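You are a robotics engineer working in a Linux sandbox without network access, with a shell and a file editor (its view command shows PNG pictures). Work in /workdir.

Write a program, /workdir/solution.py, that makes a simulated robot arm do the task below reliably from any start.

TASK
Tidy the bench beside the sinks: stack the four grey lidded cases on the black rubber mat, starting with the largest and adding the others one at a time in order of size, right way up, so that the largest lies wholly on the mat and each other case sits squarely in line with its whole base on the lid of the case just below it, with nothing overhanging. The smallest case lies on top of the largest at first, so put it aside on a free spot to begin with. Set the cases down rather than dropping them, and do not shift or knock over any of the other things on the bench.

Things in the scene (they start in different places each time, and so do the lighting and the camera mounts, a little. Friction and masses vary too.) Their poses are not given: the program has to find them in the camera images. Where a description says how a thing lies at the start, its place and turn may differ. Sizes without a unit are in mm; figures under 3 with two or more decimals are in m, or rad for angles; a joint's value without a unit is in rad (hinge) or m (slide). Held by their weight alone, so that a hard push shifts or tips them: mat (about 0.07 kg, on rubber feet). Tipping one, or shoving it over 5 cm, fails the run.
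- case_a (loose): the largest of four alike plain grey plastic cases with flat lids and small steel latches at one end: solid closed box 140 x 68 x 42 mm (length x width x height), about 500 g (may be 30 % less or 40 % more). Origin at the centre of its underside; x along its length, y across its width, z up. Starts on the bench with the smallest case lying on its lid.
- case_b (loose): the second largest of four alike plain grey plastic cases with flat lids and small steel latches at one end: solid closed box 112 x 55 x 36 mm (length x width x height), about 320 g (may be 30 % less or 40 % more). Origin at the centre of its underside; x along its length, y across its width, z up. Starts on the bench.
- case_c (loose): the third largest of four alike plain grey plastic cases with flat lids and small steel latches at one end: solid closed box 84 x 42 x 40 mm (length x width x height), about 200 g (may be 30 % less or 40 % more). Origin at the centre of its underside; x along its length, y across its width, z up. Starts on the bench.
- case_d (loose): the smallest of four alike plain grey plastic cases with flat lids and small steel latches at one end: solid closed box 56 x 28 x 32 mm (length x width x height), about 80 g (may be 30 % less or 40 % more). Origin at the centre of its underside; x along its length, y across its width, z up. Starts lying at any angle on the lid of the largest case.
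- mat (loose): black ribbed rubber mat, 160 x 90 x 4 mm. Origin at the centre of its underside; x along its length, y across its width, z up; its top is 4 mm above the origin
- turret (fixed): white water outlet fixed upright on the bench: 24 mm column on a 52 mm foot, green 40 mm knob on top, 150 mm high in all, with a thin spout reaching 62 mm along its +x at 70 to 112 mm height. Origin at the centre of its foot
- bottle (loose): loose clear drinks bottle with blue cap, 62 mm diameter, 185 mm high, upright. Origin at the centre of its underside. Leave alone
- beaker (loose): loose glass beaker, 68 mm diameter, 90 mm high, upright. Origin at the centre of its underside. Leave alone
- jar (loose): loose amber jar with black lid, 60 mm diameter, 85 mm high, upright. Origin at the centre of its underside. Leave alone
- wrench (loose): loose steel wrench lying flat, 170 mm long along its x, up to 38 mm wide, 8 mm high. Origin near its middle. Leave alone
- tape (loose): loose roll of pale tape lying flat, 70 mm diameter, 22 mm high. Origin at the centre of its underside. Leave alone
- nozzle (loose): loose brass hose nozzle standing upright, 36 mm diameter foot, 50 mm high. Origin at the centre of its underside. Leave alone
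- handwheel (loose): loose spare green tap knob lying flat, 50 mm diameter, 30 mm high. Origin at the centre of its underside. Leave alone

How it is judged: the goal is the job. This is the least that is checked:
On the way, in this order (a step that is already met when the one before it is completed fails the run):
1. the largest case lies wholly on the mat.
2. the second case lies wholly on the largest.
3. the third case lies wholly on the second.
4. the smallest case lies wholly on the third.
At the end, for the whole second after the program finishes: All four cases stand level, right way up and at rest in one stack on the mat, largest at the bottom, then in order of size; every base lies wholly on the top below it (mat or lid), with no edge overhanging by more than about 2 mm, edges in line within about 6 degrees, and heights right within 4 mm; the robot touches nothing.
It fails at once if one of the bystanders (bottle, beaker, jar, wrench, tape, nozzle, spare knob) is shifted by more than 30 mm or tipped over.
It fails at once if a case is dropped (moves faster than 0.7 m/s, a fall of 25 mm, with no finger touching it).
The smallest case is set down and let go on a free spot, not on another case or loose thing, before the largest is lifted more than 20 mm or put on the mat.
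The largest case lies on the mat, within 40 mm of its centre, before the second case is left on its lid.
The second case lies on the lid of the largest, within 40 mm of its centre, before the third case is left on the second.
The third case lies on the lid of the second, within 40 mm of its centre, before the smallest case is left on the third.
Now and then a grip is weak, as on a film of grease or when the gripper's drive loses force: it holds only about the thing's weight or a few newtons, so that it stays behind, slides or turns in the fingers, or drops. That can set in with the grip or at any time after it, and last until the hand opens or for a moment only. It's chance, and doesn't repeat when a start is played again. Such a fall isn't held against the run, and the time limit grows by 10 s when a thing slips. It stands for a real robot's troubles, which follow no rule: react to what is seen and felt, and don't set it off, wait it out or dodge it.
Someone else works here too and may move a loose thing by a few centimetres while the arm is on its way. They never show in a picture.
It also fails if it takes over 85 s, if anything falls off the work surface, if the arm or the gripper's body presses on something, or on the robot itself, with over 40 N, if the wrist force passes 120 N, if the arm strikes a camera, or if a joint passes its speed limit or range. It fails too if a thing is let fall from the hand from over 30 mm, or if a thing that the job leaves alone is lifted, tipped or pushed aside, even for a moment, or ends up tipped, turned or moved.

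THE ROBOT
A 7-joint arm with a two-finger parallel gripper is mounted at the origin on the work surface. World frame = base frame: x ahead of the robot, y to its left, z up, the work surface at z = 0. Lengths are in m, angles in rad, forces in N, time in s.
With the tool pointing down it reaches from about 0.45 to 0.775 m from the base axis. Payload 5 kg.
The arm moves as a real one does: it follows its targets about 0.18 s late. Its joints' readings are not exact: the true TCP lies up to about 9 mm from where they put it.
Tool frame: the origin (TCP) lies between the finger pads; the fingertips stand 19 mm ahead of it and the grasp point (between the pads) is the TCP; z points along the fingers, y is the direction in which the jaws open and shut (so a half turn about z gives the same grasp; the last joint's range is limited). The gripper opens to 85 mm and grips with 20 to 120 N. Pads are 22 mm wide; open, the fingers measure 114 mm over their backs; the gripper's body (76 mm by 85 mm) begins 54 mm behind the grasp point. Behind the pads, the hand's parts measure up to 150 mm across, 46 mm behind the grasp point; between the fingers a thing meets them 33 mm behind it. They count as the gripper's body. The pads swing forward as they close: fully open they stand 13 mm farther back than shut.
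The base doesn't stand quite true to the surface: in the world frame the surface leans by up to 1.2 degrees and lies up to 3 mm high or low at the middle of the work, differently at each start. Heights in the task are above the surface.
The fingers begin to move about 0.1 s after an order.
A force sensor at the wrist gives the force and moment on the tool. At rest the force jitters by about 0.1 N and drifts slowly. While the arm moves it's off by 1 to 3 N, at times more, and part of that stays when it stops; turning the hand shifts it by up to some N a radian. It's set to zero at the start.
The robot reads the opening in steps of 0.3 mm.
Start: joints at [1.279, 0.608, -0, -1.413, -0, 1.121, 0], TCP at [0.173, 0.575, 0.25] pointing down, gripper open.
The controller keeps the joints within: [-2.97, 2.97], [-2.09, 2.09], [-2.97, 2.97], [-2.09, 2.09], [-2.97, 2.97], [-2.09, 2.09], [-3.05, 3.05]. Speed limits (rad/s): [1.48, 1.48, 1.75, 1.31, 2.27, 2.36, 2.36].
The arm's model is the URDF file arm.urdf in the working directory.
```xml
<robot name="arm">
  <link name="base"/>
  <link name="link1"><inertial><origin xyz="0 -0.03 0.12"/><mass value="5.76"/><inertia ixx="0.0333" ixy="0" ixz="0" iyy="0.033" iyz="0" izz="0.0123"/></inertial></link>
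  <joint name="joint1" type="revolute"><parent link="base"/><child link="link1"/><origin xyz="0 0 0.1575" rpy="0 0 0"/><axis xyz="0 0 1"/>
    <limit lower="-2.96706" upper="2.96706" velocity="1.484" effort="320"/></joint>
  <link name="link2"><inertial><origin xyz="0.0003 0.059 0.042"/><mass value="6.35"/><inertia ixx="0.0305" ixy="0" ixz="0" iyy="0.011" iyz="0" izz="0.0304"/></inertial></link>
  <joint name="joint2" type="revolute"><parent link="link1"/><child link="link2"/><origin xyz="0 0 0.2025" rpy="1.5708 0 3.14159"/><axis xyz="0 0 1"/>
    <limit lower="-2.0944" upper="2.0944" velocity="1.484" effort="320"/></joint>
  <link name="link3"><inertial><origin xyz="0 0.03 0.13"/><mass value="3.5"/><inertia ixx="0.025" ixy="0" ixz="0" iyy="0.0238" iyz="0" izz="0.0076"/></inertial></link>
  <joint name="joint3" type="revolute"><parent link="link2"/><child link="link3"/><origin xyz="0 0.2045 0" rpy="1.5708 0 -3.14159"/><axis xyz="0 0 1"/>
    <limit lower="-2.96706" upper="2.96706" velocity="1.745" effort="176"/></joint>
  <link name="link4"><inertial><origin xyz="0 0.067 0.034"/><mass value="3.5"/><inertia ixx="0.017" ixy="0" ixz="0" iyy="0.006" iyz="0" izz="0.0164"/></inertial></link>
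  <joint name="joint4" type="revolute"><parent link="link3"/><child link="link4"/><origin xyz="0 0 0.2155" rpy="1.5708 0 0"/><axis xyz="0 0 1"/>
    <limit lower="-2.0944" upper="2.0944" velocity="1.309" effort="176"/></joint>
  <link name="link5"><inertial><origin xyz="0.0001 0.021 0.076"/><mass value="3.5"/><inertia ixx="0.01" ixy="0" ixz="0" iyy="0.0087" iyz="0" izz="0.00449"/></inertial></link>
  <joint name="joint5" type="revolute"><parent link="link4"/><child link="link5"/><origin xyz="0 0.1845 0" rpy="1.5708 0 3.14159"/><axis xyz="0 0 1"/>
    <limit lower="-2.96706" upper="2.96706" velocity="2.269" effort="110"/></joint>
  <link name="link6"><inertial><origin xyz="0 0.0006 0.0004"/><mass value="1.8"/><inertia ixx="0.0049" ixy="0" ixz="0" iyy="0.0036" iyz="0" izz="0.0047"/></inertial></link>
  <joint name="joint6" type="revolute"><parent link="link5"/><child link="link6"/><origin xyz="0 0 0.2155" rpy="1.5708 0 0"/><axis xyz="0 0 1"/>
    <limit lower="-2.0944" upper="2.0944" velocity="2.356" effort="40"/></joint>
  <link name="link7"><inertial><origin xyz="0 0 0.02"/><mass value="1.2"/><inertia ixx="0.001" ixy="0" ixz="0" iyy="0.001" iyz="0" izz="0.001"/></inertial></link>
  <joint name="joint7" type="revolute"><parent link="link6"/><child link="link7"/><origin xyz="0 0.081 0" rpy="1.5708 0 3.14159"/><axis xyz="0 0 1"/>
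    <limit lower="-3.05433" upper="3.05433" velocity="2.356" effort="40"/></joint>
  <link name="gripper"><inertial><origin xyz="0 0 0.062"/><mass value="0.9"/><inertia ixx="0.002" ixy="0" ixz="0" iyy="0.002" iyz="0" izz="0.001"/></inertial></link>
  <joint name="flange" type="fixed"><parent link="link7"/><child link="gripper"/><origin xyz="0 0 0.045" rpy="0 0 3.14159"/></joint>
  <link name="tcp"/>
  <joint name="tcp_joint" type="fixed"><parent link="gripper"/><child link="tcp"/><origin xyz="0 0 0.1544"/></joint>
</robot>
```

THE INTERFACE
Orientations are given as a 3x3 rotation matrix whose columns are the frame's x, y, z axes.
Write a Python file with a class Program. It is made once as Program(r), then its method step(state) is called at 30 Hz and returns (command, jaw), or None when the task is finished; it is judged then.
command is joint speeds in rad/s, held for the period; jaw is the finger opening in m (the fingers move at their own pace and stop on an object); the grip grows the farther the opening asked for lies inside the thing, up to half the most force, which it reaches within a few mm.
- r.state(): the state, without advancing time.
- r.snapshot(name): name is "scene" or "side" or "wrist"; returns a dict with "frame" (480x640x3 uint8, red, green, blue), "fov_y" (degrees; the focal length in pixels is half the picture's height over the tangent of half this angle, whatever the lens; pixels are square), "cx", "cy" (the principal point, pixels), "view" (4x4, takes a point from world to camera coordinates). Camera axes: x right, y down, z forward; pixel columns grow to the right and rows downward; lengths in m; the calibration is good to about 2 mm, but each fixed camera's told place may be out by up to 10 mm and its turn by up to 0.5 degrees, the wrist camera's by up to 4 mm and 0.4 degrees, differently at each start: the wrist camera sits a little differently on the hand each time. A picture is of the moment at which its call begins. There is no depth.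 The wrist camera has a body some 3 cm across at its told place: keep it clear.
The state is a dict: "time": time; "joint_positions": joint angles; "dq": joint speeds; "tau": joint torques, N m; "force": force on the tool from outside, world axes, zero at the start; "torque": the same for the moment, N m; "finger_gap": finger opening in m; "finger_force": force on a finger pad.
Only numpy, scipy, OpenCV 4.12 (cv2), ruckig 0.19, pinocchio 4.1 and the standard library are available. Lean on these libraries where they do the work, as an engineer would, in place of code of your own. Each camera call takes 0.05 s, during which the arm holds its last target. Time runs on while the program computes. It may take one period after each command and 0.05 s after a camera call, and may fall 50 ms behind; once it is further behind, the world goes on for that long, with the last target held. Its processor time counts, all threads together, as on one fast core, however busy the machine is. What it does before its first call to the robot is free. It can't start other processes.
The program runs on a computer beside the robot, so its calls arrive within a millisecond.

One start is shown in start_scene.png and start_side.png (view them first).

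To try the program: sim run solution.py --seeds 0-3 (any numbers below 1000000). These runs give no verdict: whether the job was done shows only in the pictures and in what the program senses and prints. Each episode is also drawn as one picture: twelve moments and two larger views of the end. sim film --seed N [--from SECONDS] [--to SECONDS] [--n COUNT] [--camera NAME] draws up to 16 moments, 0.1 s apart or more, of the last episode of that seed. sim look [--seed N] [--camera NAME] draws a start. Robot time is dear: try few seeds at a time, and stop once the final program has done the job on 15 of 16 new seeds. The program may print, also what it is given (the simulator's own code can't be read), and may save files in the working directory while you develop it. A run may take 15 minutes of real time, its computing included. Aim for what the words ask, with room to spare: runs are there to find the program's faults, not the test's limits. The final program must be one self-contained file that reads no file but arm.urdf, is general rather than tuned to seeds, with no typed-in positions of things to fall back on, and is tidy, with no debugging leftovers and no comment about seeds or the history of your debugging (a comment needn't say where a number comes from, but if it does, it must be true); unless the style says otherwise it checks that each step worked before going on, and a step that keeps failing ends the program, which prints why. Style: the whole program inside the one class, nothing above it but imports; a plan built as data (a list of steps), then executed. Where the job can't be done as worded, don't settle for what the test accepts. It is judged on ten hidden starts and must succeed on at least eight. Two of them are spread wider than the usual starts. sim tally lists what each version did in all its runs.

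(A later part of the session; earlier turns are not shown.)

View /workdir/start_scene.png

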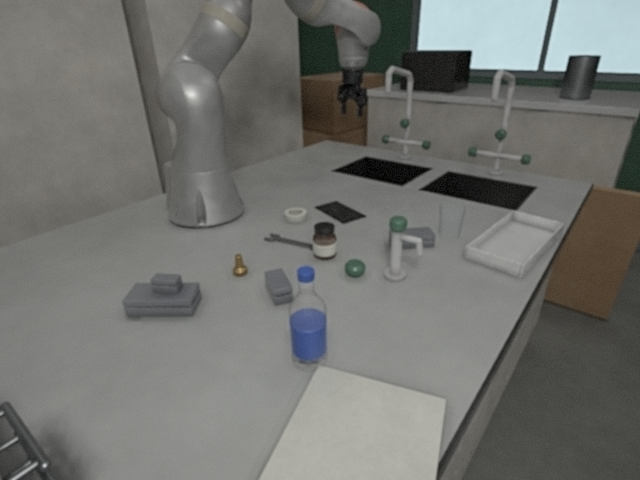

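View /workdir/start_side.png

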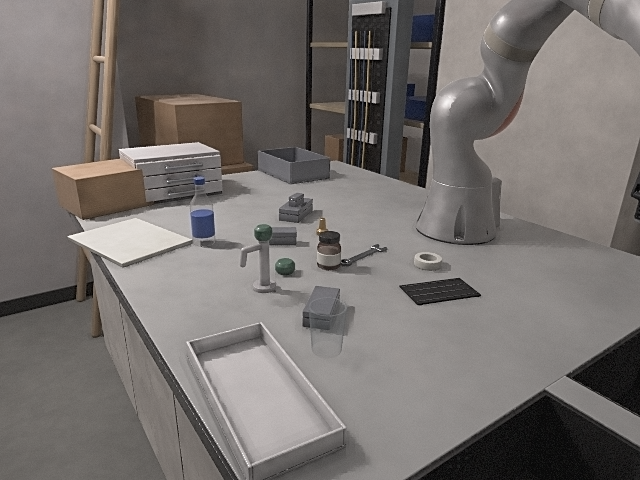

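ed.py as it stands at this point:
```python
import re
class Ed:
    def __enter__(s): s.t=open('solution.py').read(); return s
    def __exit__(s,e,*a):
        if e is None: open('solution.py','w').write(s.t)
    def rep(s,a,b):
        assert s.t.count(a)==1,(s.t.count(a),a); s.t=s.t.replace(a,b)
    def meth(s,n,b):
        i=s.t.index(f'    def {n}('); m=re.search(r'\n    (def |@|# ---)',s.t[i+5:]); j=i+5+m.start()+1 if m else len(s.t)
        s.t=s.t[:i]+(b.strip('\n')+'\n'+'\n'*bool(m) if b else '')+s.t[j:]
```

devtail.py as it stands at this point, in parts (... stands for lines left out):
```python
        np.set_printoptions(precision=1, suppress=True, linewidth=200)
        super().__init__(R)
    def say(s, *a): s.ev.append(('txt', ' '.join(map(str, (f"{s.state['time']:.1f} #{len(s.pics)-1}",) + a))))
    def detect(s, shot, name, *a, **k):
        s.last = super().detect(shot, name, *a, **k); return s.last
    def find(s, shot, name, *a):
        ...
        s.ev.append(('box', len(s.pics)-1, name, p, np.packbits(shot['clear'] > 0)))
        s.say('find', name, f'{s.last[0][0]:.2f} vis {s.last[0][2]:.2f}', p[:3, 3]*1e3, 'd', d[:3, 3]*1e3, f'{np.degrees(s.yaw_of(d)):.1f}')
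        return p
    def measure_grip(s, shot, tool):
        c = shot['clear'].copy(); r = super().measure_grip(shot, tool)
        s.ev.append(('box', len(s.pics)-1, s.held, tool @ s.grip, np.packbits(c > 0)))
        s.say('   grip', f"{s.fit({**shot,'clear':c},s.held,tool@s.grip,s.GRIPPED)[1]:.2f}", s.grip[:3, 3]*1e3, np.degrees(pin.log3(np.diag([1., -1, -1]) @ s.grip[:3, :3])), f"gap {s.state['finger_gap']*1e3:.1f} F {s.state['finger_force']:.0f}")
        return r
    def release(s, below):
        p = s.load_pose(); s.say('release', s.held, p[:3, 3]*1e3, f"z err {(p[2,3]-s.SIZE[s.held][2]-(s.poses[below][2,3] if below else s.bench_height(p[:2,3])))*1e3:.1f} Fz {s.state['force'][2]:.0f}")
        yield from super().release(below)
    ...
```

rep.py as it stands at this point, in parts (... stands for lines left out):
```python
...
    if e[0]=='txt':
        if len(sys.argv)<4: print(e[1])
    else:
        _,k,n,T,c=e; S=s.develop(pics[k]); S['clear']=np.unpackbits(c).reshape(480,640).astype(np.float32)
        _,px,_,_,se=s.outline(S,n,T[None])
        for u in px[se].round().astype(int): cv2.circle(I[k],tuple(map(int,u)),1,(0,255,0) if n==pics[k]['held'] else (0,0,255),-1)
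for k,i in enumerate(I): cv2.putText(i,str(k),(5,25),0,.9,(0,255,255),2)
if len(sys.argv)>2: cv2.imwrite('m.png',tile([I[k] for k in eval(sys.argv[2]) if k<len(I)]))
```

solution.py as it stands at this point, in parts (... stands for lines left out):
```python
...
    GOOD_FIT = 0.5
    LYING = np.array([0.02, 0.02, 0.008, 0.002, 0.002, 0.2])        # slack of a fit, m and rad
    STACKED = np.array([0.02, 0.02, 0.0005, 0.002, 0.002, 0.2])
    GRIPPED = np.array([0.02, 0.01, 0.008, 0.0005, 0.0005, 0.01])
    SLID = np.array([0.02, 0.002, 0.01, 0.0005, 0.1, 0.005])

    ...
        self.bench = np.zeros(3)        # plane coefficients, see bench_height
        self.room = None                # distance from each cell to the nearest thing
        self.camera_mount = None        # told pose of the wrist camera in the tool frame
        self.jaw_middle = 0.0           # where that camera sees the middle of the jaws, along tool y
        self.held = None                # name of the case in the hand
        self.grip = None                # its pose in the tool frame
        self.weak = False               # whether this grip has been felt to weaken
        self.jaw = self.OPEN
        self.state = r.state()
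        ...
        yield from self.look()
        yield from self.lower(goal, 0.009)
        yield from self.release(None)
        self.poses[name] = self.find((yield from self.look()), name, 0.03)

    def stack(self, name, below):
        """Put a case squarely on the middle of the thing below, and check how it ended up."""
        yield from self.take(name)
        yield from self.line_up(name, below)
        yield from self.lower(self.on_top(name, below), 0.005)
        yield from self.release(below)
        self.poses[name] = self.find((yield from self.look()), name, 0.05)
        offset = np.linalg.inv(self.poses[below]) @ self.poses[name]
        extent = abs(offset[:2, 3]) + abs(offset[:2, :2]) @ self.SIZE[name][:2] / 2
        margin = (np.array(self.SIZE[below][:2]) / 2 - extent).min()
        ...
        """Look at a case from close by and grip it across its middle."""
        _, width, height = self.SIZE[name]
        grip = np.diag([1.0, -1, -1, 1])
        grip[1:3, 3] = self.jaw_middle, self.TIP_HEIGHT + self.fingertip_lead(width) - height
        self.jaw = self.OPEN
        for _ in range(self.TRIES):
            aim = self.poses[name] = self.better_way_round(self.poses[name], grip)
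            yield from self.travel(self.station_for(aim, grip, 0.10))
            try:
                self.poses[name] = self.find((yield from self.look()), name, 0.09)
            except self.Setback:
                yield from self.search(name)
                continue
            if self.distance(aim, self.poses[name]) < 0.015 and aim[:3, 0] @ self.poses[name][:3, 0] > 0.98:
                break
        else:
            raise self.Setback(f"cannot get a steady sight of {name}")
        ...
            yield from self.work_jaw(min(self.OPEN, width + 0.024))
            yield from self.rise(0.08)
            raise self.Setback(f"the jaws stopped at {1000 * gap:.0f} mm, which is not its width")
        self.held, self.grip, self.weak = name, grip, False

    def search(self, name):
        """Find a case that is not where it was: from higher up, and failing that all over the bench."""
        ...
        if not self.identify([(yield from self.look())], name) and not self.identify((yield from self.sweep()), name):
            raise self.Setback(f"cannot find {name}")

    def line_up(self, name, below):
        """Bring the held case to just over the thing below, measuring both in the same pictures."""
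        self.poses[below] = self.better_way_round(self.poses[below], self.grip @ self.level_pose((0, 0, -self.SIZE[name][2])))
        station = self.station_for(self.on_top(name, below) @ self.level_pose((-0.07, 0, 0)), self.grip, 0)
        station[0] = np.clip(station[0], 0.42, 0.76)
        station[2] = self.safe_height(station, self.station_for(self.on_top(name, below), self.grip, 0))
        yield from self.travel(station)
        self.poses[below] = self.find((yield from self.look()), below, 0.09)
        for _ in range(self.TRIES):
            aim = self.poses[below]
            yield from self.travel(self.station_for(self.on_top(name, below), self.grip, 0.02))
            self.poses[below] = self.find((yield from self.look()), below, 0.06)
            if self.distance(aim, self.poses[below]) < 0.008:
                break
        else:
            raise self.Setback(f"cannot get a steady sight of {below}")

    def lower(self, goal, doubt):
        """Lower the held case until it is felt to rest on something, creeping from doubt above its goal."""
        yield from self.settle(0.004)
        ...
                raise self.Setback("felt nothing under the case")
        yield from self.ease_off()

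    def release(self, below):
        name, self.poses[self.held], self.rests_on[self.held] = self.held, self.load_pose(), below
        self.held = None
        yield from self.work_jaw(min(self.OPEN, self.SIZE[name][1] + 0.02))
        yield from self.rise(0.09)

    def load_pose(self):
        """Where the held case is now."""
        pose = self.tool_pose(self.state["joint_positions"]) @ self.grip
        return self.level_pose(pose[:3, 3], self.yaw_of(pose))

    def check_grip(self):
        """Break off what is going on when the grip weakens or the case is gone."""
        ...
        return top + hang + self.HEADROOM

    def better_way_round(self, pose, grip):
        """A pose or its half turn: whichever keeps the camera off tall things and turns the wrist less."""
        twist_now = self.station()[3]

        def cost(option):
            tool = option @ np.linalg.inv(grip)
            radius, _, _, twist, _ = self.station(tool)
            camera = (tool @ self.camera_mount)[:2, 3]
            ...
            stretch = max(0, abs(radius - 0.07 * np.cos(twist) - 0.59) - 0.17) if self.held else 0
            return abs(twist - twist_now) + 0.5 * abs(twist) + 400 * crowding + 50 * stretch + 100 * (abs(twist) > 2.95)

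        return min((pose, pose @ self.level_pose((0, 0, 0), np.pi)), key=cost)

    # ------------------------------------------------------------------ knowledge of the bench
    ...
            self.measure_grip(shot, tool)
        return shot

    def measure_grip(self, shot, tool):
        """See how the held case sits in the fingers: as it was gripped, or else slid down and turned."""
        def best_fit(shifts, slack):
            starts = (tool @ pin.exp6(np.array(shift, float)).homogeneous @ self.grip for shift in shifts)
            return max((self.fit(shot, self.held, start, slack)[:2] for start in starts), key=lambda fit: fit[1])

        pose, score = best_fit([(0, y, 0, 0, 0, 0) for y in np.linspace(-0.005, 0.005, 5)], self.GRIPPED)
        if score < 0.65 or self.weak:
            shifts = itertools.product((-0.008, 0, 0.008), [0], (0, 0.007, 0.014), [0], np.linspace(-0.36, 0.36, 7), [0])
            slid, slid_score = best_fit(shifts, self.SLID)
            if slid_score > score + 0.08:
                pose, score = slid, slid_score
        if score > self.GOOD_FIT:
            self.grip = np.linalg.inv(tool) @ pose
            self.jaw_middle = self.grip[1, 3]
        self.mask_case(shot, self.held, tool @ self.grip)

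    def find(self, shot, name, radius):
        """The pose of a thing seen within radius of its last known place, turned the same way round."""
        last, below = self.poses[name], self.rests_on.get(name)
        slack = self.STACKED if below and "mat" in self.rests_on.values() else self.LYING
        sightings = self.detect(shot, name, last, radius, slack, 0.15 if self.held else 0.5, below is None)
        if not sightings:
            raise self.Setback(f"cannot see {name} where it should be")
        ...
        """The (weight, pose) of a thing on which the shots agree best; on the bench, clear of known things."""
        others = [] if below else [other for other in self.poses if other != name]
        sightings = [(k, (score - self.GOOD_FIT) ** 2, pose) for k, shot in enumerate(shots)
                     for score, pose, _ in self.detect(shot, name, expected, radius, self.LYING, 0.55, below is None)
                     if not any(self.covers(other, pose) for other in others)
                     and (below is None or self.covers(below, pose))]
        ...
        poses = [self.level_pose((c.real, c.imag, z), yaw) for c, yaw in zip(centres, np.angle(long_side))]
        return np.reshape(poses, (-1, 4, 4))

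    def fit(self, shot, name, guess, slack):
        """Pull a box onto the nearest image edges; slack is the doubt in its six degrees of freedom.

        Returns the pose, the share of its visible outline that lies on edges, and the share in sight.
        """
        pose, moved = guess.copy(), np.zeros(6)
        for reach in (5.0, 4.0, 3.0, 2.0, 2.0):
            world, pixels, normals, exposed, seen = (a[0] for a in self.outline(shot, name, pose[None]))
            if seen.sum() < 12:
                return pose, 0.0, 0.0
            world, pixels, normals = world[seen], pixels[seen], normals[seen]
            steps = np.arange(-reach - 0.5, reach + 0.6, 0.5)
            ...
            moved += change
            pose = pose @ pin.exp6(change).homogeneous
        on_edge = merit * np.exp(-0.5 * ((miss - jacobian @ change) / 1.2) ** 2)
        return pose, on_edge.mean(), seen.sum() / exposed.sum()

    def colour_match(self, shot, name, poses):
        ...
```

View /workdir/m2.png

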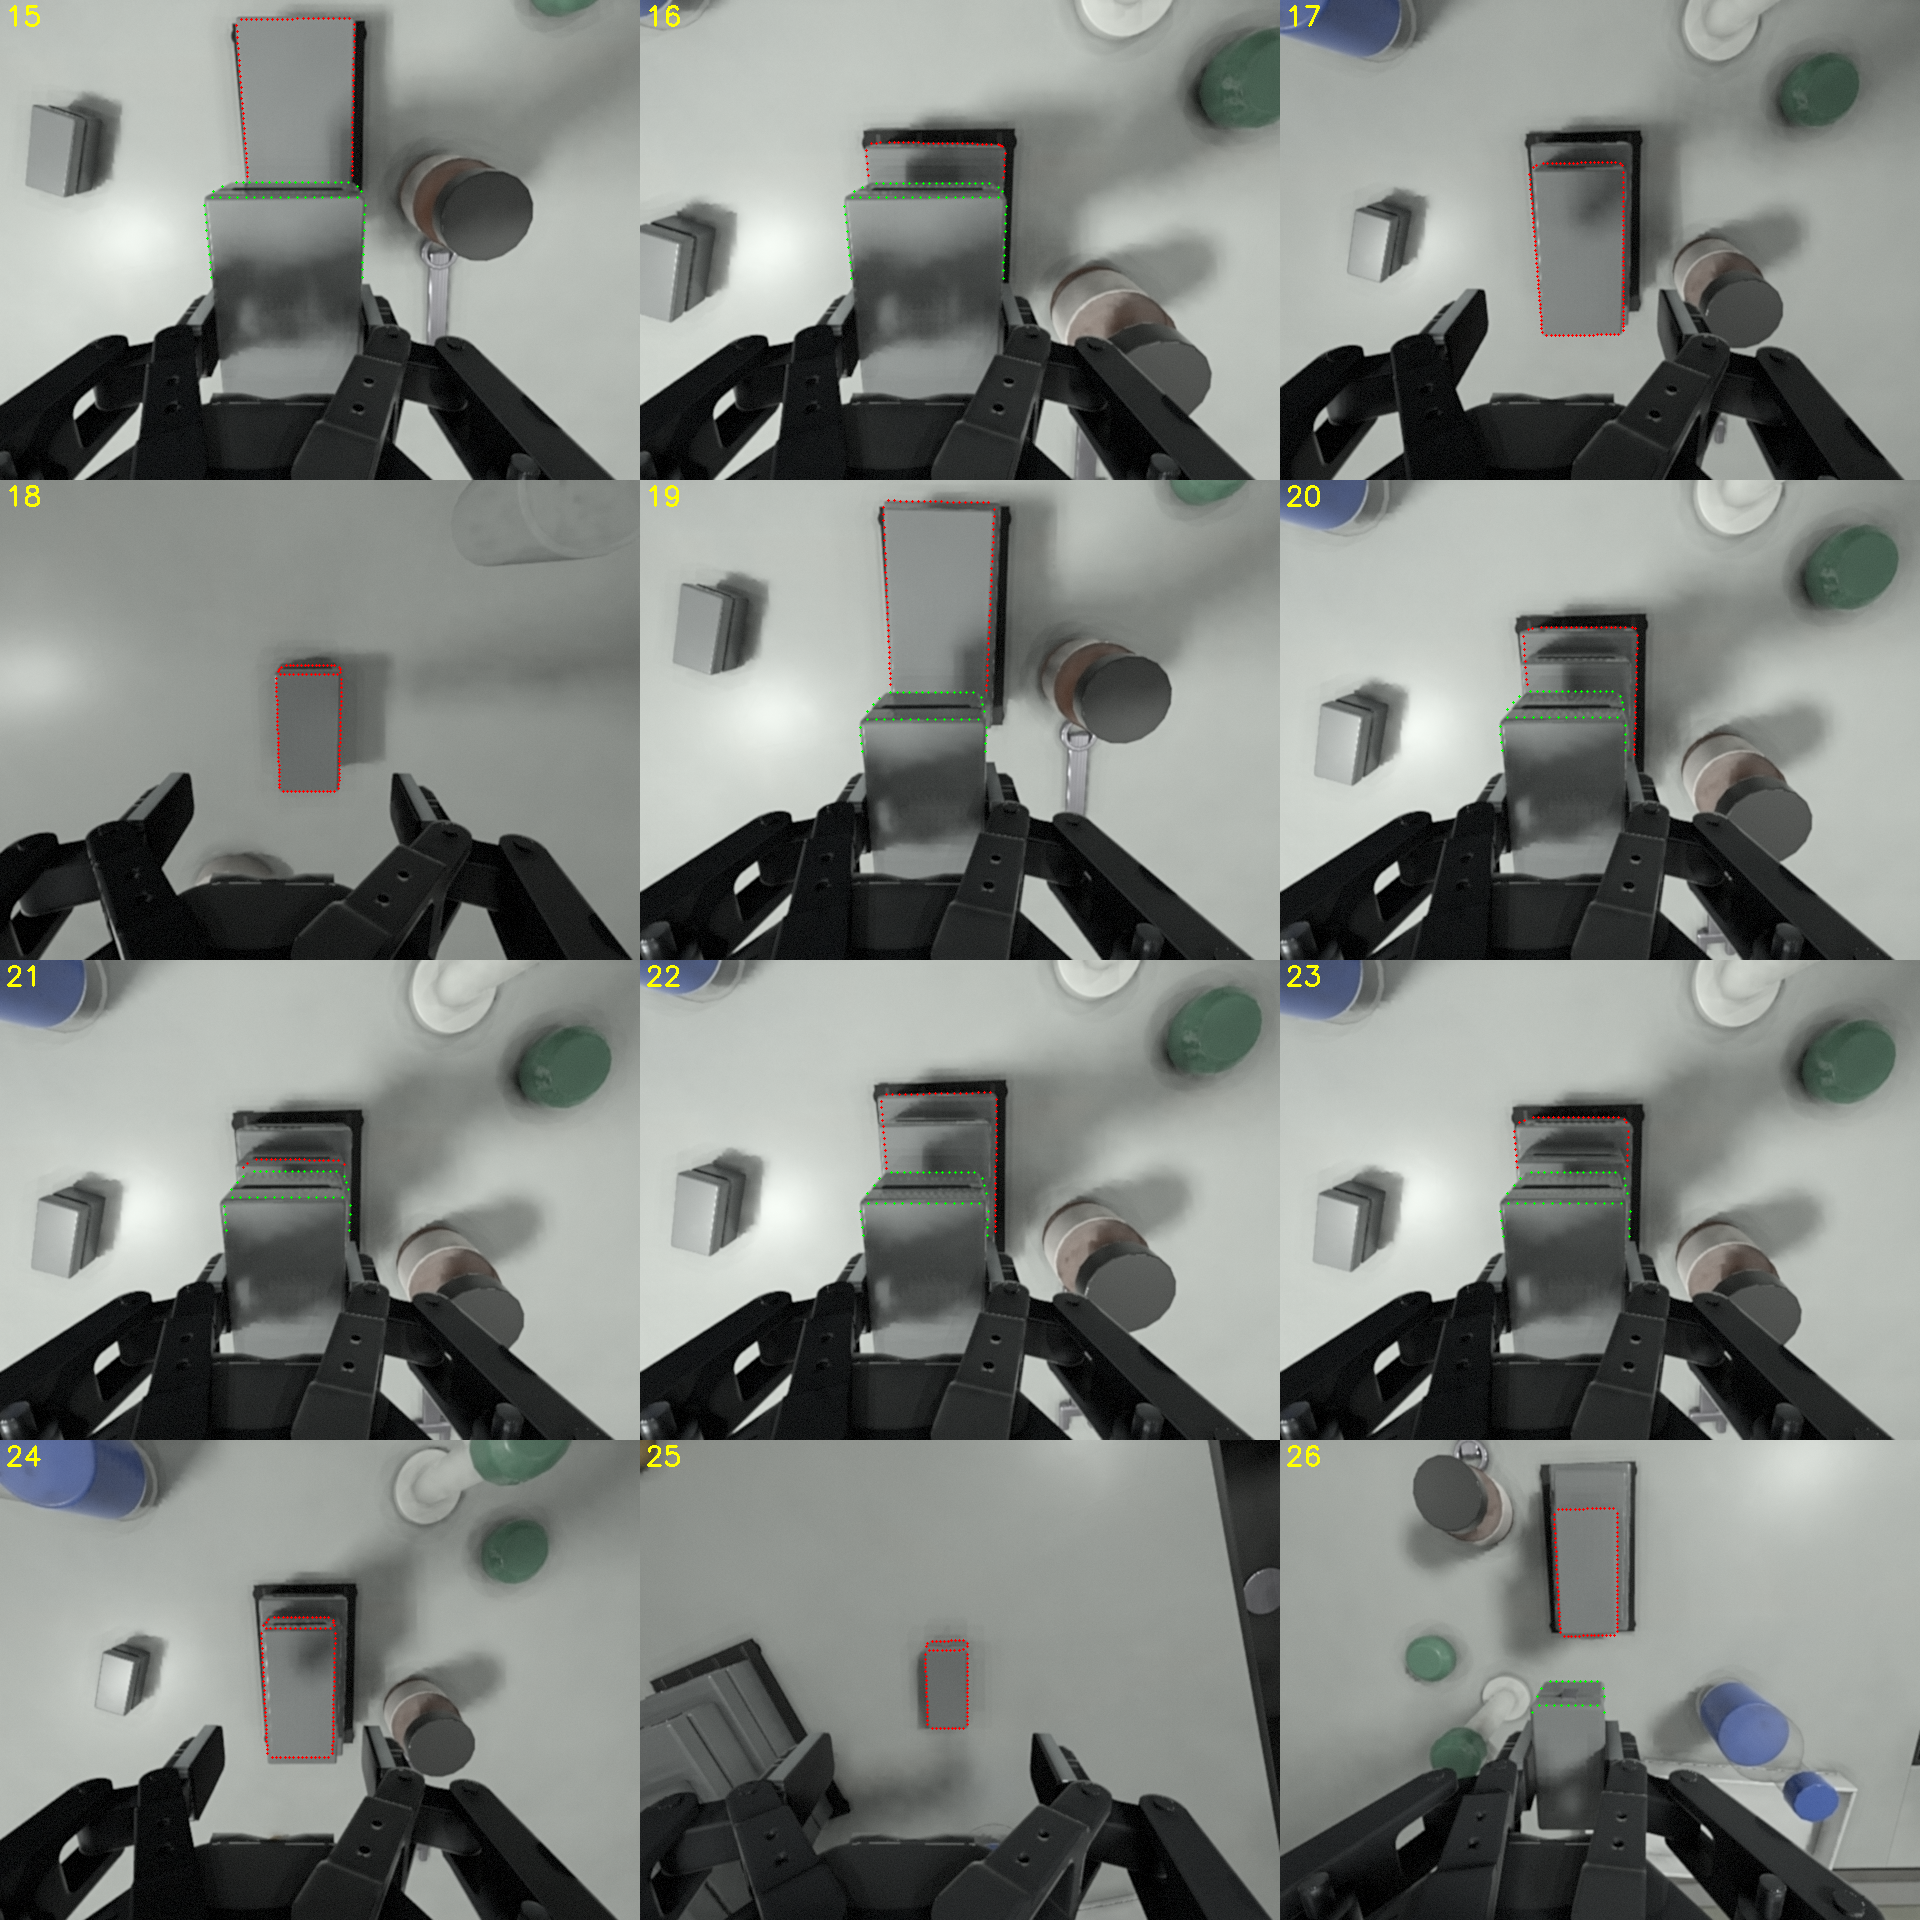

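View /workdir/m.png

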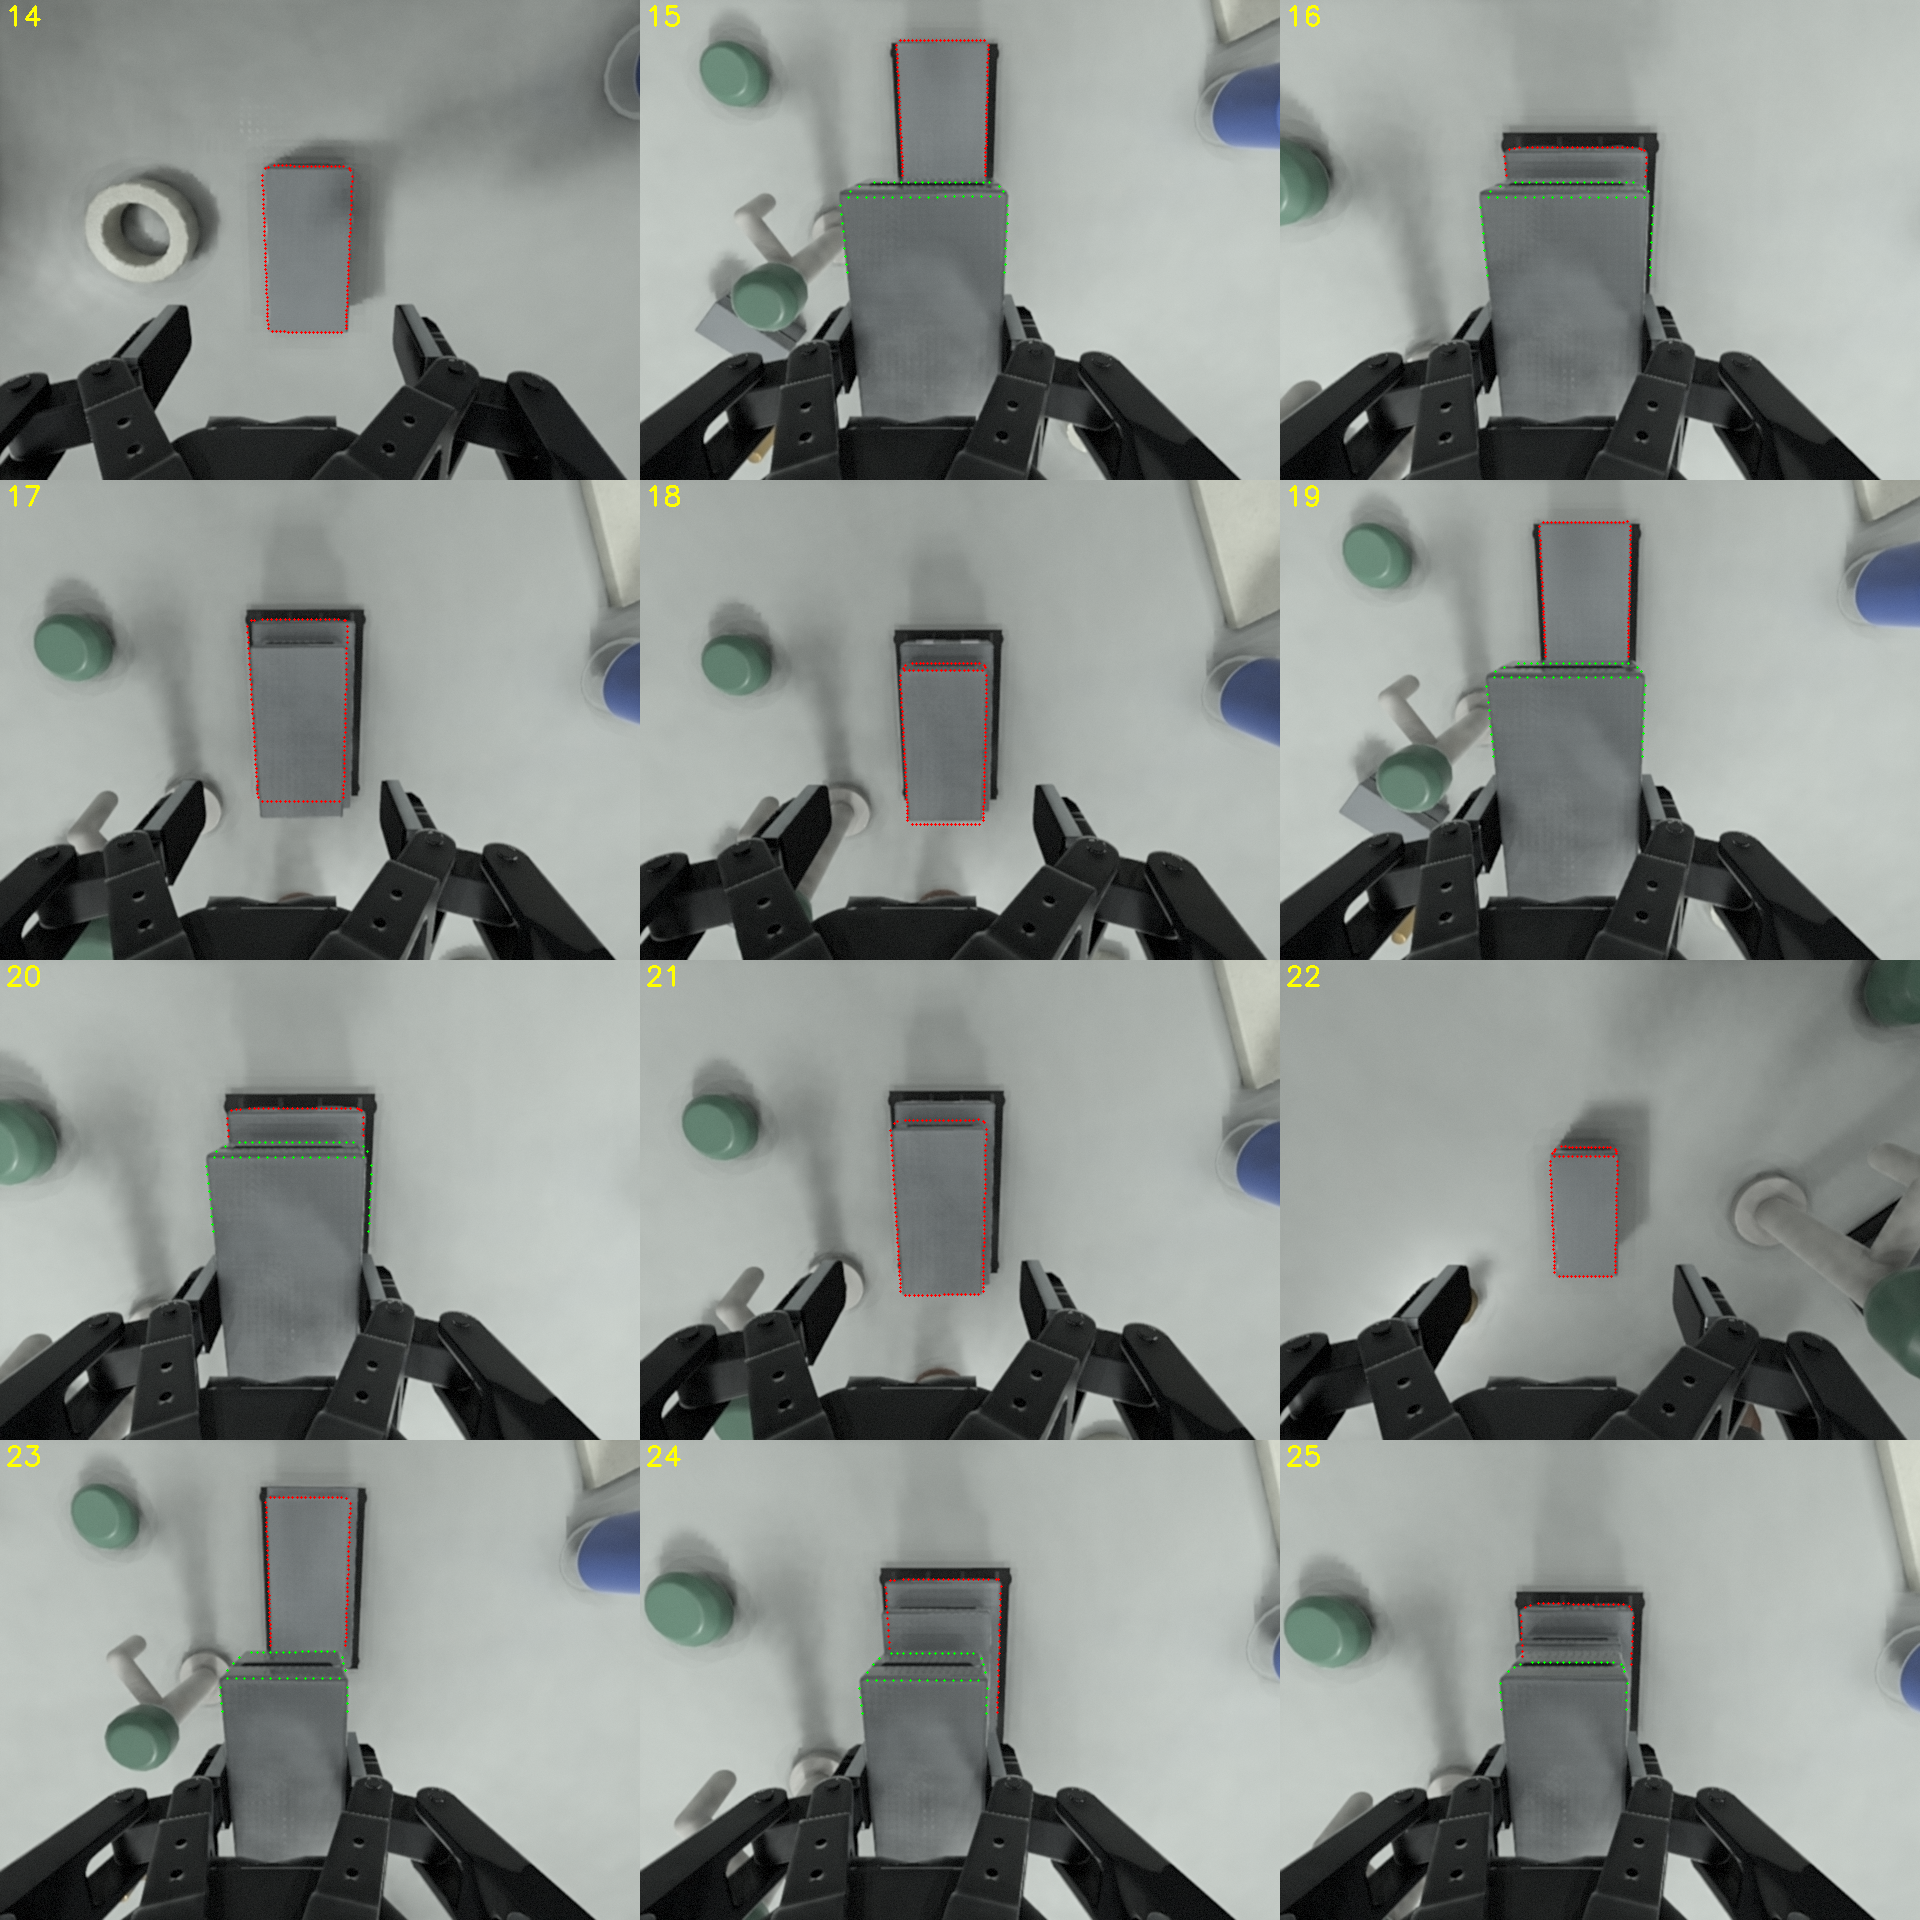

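```bash
cd /workdir; python3 - <<'E'
from ed import Ed
with Ed() as e:
    e.meth('outline','''
    def outline(self, shot, body, poses):
        """Edge points of a body at several poses: world place, pixel, image normal, if exposed, if in sight."""
        parts = []
        for name, offset in body.items():
            points, along, face_a, face_b = self.wires[name]
            frames = poses @ offset
            eye = (np.linalg.inv(frames) @ np.r_[shot["eye"], 1])[:, None, :3]
            sight = (eye - points) / np.linalg.norm(eye - points, axis=-1, keepdims=True)
            facing_a, facing_b = (face_a * sight).sum(-1), (face_b * sight).sum(-1)
            exposed = (facing_a > 0) != (facing_b > 0)
            if name != "mat":
                exposed |= (facing_a > 0.15) & (face_b[:, 2] > 0)
            used, turn = exposed.any(0), frames[:, :3, :3].transpose(0, 2, 1)
            world, exposed = points[used] @ turn + frames[:, None, :3, 3], exposed[:, used]
            for other in body:
                if body[other][2, 3] > offset[2, 3]:
                    exposed &= ~self.hides(other, poses @ body[other], world, shot["eye"])
            parts.append((world, along[used] @ turn, exposed))
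        world, along, exposed = (np.concatenate(part, axis=1) for part in zip(*parts))
        pixels = self.project(shot, world)
        tangent = self.project(shot, world + 0.001 * along) - pixels
        tangent /= np.linalg.norm(tangent, axis=-1, keepdims=True) + 1e-9
        in_sight = exposed & (self.sample(shot["clear"], pixels) > 0.99)
        return world, pixels, tangent[..., ::-1] * (1, -1), exposed, in_sight

    def hides(self, name, poses, points, eye):
        """Whether the lines of sight to the points pass through a posed box."""
        size, turn, place = np.array(self.SIZE[name]), poses[:, :3, :3], poses[:, None, :3, 3]
        start, rays = (eye - place) @ turn + (0, 0, size[2] / 2), (points - eye) @ turn + 1e-12
        half = (size / 2 + (0.001, 0.001, 0)) * np.sign(rays)
        return ((-half - start) / rays).max(-1) < ((half - start) / rays).min(-1)
''')
    e.rep('def fit(self, shot, name, guess, slack):','def fit(self, shot, body, guess, slack, reaches=(5.0, 4.0, 3.0, 2.0, 2.0)):')
    e.rep('''Pull a box onto the nearest image edges; slack is the doubt in its six degrees of freedom.

        Returns the pose, the share of its visible outline that lies on edges, and the share in sight.''','''Pull a body onto image edges within reaches (pixels); slack is the doubt in its pose.

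        Returns the pose, how well (0 to 1) each visible point lies on an edge, and the share in sight.''')
    e.rep('for reach in (5.0, 4.0, 3.0, 2.0, 2.0):','for reach in reaches:')
    e.rep('self.outline(shot, name, pose[None])','self.outline(shot, body, pose[None])')
    e.rep('return pose, 0.0, 0.0','return pose, np.zeros(1), 0.0')
    e.rep('return pose, on_edge.mean(),','return pose, on_edge,')
    e.meth('detect','''
    def detect(self, shot, body, expected, radius, slack, on_bench):
        """Sightings (score, pose) of a body within radius of an expected pose, best first."""
        name, alone, least_in_sight = next(iter(body)), len(body) == 1, 0.15 if self.held else 0.55
        nudged = [expected @ self.level_pose((x, y, 0)) for x, y in itertools.product((0, -0.004, 0.004), repeat=2)]
        poses = np.concatenate([nudged, self.corner_guesses(shot, name, expected[2, 3])])
        poses = poses[np.linalg.norm(poses[:, :2, 3] - expected[:2, 3], axis=1) < radius]
        poses[poses[:, :3, 0] @ expected[:3, 0] < 0, :3, :2] *= -1
        _, pixels, normals, exposed, seen = self.outline(shot, body, poses)
        rough = (self.edge_response(shot, pixels, normals)[1] * seen).sum(1) / (seen.sum(1) + 5)
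        rough *= seen.sum(1) > least_in_sight * exposed.sum(1)
        if alone:
            rough *= self.colour_match(shot, name, poses)
        starts = []
        for k in np.argsort(-rough):
            if rough[k] < 0.25 or len(starts) == 5:
                break
            if all(self.distance(poses[k], other) > 0.003 for other in starts):
                starts.append(poses[k])
        sightings = []
        for start in starts + [expected]:
            pose, on_edge, in_sight = self.fit(shot, body, start, slack)
            score = on_edge.mean() * in_sight ** 0.15 * (in_sight > least_in_sight)
            if alone and score > 0:
                score *= self.colour_match(shot, name, pose[None])[0]
                if on_bench:
                    score = np.sqrt(score) * (0.3 + 0.7 * self.stands_out(shot, name, pose))
            if score > self.GOOD_FIT:
                sightings.append((score, self.level_pose(pose[:3, 3], self.yaw_of(pose))))
        return sorted(sightings, key=lambda sighting: -sighting[0])
''')
    e.meth('find','''
    def pile(self, name):
        """The body made of a thing and all that is stacked with it, lowest first."""
        def lowest(thing):
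            return lowest(self.rests_on[thing]) if self.rests_on.get(thing) else thing

        base = lowest(name)
        things = [base] + [thing for thing in self.poses if thing != self.held and lowest(thing) == base]
        return {thing: np.linalg.inv(self.poses[base]) @ self.poses[thing] for thing in things}

    def find_pile(self, shot, name, radius):
        """Update the poses of a thing and all that is stacked with it. Returns whether they were seen."""
        body = self.pile(name)
        base = next(iter(body))
        last = self.poses[base]
        slack = self.STACKED if base == "mat" and len(body) > 1 else self.LYING
        sightings = self.detect(shot, body, last, radius, slack, True)
        if sightings:
            _, pose = max(sightings, key=lambda s: s[0] - 0.08 * (self.distance(s[1], last) > 0.012))
            self.poses.update({thing: pose @ offset for thing, offset in body.items()})
        return bool(sightings)

    def find_case(self, shot, name, radius):
        """Update the pose of a case that has nothing on it. Returns whether it was seen.

        On a pile, whose edges run close together, the sighting that explains most edges wins.
        """
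        seen = self.find_pile(shot, name, radius)
        if not self.rests_on.get(name):
            return seen
        body = self.pile(name)
        base = self.poses[next(iter(body))]

        def explained(pose):
            on_edge = self.fit(shot, {**body, name: np.linalg.inv(base) @ pose}, base, self.FIXED, [2.0])[1]
            return (on_edge - 0.3).sum()

        sightings = self.detect(shot, {name: np.eye(4)}, self.poses[name], radius, self.STACKED, False)
        if sightings:
            self.poses[name] = max((pose for _, pose in sightings), key=explained)
        return bool(sightings)
''')
    e.meth('measure_grip','''
    def measure_grip(self, shot, tool):
        """See how a case sits in the fingers: when just gripped, and again if it no longer fits there."""
        def best_fit(shifts, slack):
            starts = (tool @ pin.exp6(np.array(shift, float)).homogeneous @ self.grip for shift in shifts)
            fits = (self.fit(shot, {self.held: np.eye(4)}, start, slack) for start in starts)
            pose, on_edge, _ = max(fits, key=lambda fit: (fit[1] - 0.3).sum())
            return np.linalg.inv(tool) @ pose, on_edge.mean()

        if self.grip_score is None:
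            sideways = [(0, y, 0, 0, 0, 0) for y in np.linspace(-0.005, 0.005, 5)]
            self.grip, self.grip_score = best_fit(sideways, self.GRIPPED)
            self.jaw_middles.append(self.grip[1, 3])
        else:
            _, score = best_fit([np.zeros(6)], self.GRIPPED / 10)
            if score < 0.7 * self.grip_score:
                shifts = itertools.product((-0.008, 0, 0.008), [0], (0, 0.007, 0.014), [0], np.linspace(-0.36, 0.36, 7), [0])
                grip, slid_score = best_fit(shifts, self.SLID)
                if slid_score > max(score + 0.15, self.GOOD_FIT):
                    self.grip = grip
        self.mask_case(shot, self.held, tool @ self.grip)
''')
    e.rep("self.jaw_middle = 0.0           # where that camera sees the middle of the jaws, along tool y","self.jaw_middles = []           # where that camera has seen the middle of the jaws, along tool y")
    e.rep("grip[1:3, 3] = self.jaw_middle, self.TIP","grip[1, 3] = np.median(self.jaw_middles or 0)\n        grip[2, 3] = self.TIP")
    e.rep('''        self.weak = False  ''','''        self.grip_score = None          # how well that pose fitted the picture when it was gripped
        self.weak = False  ''')
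    e.rep('''        self.held, self.grip, self.weak = name, grip, False
''','''        self.held, self.grip, self.grip_score, self.weak = name, grip, None, False
        yield from self.look()
''')
    e.rep("GRIPPED = np.array([0.02, 0.01, 0.008, 0.0005, 0.0005, 0.01])","FIXED = np.full(6, 1e-5)\n    GRIPPED = np.array([0.005, 0.005, 0.002, 0.0005, 0.0005, 0.007])")
    e.rep('''for score, pose, _ in self.detect(shot, name, expected, radius, self.LYING, 0.55, below is None)''','''for score, pose in self.detect(shot, {name: np.eye(4)}, expected, radius, self.LYING, not below)''')
    e.rep('''        self.poses[name] = self.find((yield from self.look()), name, 0.03)
''','''        if not self.find_case((yield from self.look()), name, 0.05):
            raise self.Setback("it is not where it was set down")
''')
    e.rep('''        self.poses[name] = self.find((yield from self.look()), name, 0.05)
''','''        if not self.find_case((yield from self.look()), name, 0.05):
            raise self.Setback("it is not where it was set down")
''')
    e.rep('''            try:
                self.poses[name] = self.find((yield from self.look()), name, 0.09)
            except self.Setback:
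                yield from self.search(name)
                continue
            if self''','''            if not self.find_case((yield from self.look()), name, 0.09):
                yield from self.search(name)
            elif self''')
    e.meth('line_up','''
    def line_up(self, name, below):
        """Bring the held case to just over the thing below, looking past it at the pile. Returns its goal."""
        turn = self.better_way_round(self.on_top(name, below), self.grip)
        goal = self.on_top(name, below) @ turn
        station = self.station_for(goal @ self.level_pose((-0.07 if below == "mat" else -0.02, 0, 0)), self.grip, 0)
        station[0] = np.clip(station[0], 0.42, 0.76)
        station[2] = self.safe_height(station, self.station_for(goal, self.grip, 0))
        yield from self.travel(station)
        for looks in range(self.TRIES):
            if not self.find_pile((yield from self.look()), below, 0.09):
                raise self.Setback(f"cannot see {below}")
            aim, goal = goal, self.on_top(name, below) @ turn
            if looks and self.distance(aim, goal) < 0.008:
                return goal
            yield from self.travel(self.station_for(goal, self.grip, 0.02))
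        raise self.Setback(f"cannot get a steady sight of {below}")
''')
    e.rep('''        yield from self.line_up(name, below)
        yield from self.lower(self.on_top(name, below), 0.005)''','''        goal = yield from self.line_up(name, below)
        yield from self.lower(goal, 0.005)''')
    e.rep('''            aim = self.poses[name] = self.better_way_round(self.poses[name], grip)''','''            aim = self.poses[name] = self.poses[name] @ self.better_way_round(self.poses[name], grip)''')
    e.rep('''"""A pose or its half turn: whichever''','''"""No turn or a half turn of a pose: whichever''')
    e.rep('''        def cost(option):
            tool = option @''','''        def cost(turn):
            tool = pose @ turn @''')
    e.rep('min((pose, pose @ self.level_pose','min((np.eye(4), self.level_pose')
    e.meth('release','''
    def release(self, below):
        """Let go of a case that rests on below, whose pile's height is now known by touch, and draw back."""
        name, pose = self.held, self.load_pose()
        if below:
            correction = self.level_pose((0, 0, pose[2, 3] - self.on_top(name, below)[2, 3]))
            self.poses.update({thing: correction @ self.poses[thing] for thing in self.pile(below)})
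        self.poses[name], self.rests_on[name], self.held = pose, below, None
        yield from self.work_jaw(min(self.OPEN, self.SIZE[name][1] + 0.02))
        yield from self.rise(0.09)
''')
t=open('devtail.py').read()
a=t.index('    def detect'); b=t.index('    def release')
open('devtail.py','w').write(t[:a]+'''    def detect(s, *a, **k):
        s.last = super().detect(*a, **k); return s.last
    def note(s, what, shot, name, old, ok):
        if not ok: s.say('MISS', what, name); return ok
        p = s.poses[name]; d = np.linalg.inv(old) @ p; b = s.pile(name)
        s.ev.append(('box', len(s.pics)-1, b if what=='pile' else {name:np.eye(4)}, s.poses[next(iter(b))] if what=='pile' else p, np.packbits(shot['clear'] > 0), (0,0,255) if what=='pile' else (255,255,0)))
        s.say(what, name, ' '.join(f'{x[0]:.2f}' for x in s.last[:1]), p[:3, 3]*1e3, 'd', d[:3, 3]*1e3, f'{np.degrees(s.yaw_of(d)):.1f}'); return ok
    def find_pile(s, shot, name, r):
        old = s.poses[name]; return s.note('pile', shot, name, old, super().find_pile(shot, name, r))
    def find_case(s, shot, name, r):
        old = s.poses[name]; ok = super().find_case(shot, name, r)
        return s.note('top ', shot, name, old, ok) if s.rests_on.get(name) else ok
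    def measure_grip(s, shot, tool):
        c = shot['clear'].copy(); r = super().measure_grip(shot, tool); b = {s.held: np.eye(4)}
        s.ev.append(('box', len(s.pics)-1, b, tool @ s.grip, np.packbits(c > 0), (0,255,0)))
        s.say('   grip', f"{s.fit({**shot,'clear':c},b,tool@s.grip,s.GRIPPED/10)[1].mean():.2f}", s.grip[:3, 3]*1e3, np.degrees(pin.log3(np.diag([1., -1, -1]) @ s.grip[:3, :3])), f"gap {s.state['finger_gap']*1e3:.1f} F {s.state['finger_force']:.0f}")
        return r
'''+t[b:])
t=open('rep.py').read().replace('_,k,n,T,c=e','_,k,n,T,c,col=e').replace("(0,255,0) if n==pics[k]['held'] else (0,0,255)","col"); open('rep.py','w').write(t)
E
cat > t4.py <<'E'
import pickle,numpy as np,time
from solution import Program
np.set_printoptions(precision=1,suppress=True)
for f,K in ((22958,(7,13,15,16,17,19,20)),(64632,(7,13,15,16,17,24))):
    pics,ev,log=pickle.load(open(f'data/run_{f}.pkl','rb'))
    for k in K:
        p=pics[k]
        class R: state=lambda:p['st']; snapshot=lambda n:p
        s=Program(R); s.poses=dict(p['poses']); s.rests_on=p['rests']; s.held=p['held']; s.grip=p['grip']
        try: next(s.look())
        except StopIteration as e: S=e.value
        n=max((x for x in s.pile('mat' if k>7 else 'case_d')),key=lambda x:s.poses[x][2,3]); t=time.time()
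        ok=s.find_pile(S,n,.09) if s.held else s.find_case(S,n,.05); d=np.linalg.inv(p['poses'][n])@s.poses[n]
        print(k,n,ok,d[:3,3]*1e3,round(np.degrees(s.yaw_of(d)),1),round(time.time()-t,2))
E
python3 t4.py
```

```text
7 case_d True [-2.5 -3.6  1.2] 0.7 0.08
13 case_a True [ 2.  -0.3 -0.1] 0.2 0.09
15 case_a True [-0.6 -0.6  0.1] 0.7 0.07
16 case_a True [ 0.4 -0.3  0. ] 0.4 0.1
17 case_b True [ 1.7  0.8 -0.1] 1.2 0.12
19 case_b True [ 0.3 -0.7  0.1] 0.8 0.08
20 case_b True [ 0.3 -0.7 -0. ] 0.7 0.2
7 case_d True [-3.  -1.3  0.6] -0.6 0.07
13 case_a True [ 2.4 -0.   0.2] -0.1 0.07
15 case_a True [1.7 0.6 0. ] -0.1 0.06
16 case_a True [-8.1 -4.2 -0. ] -0.3 0.05
17 case_b True [0.1 1.6 0.1] 0.4 0.1
24 case_b True [ 0.4  0.2 -0. ] -0.2 0.1
```

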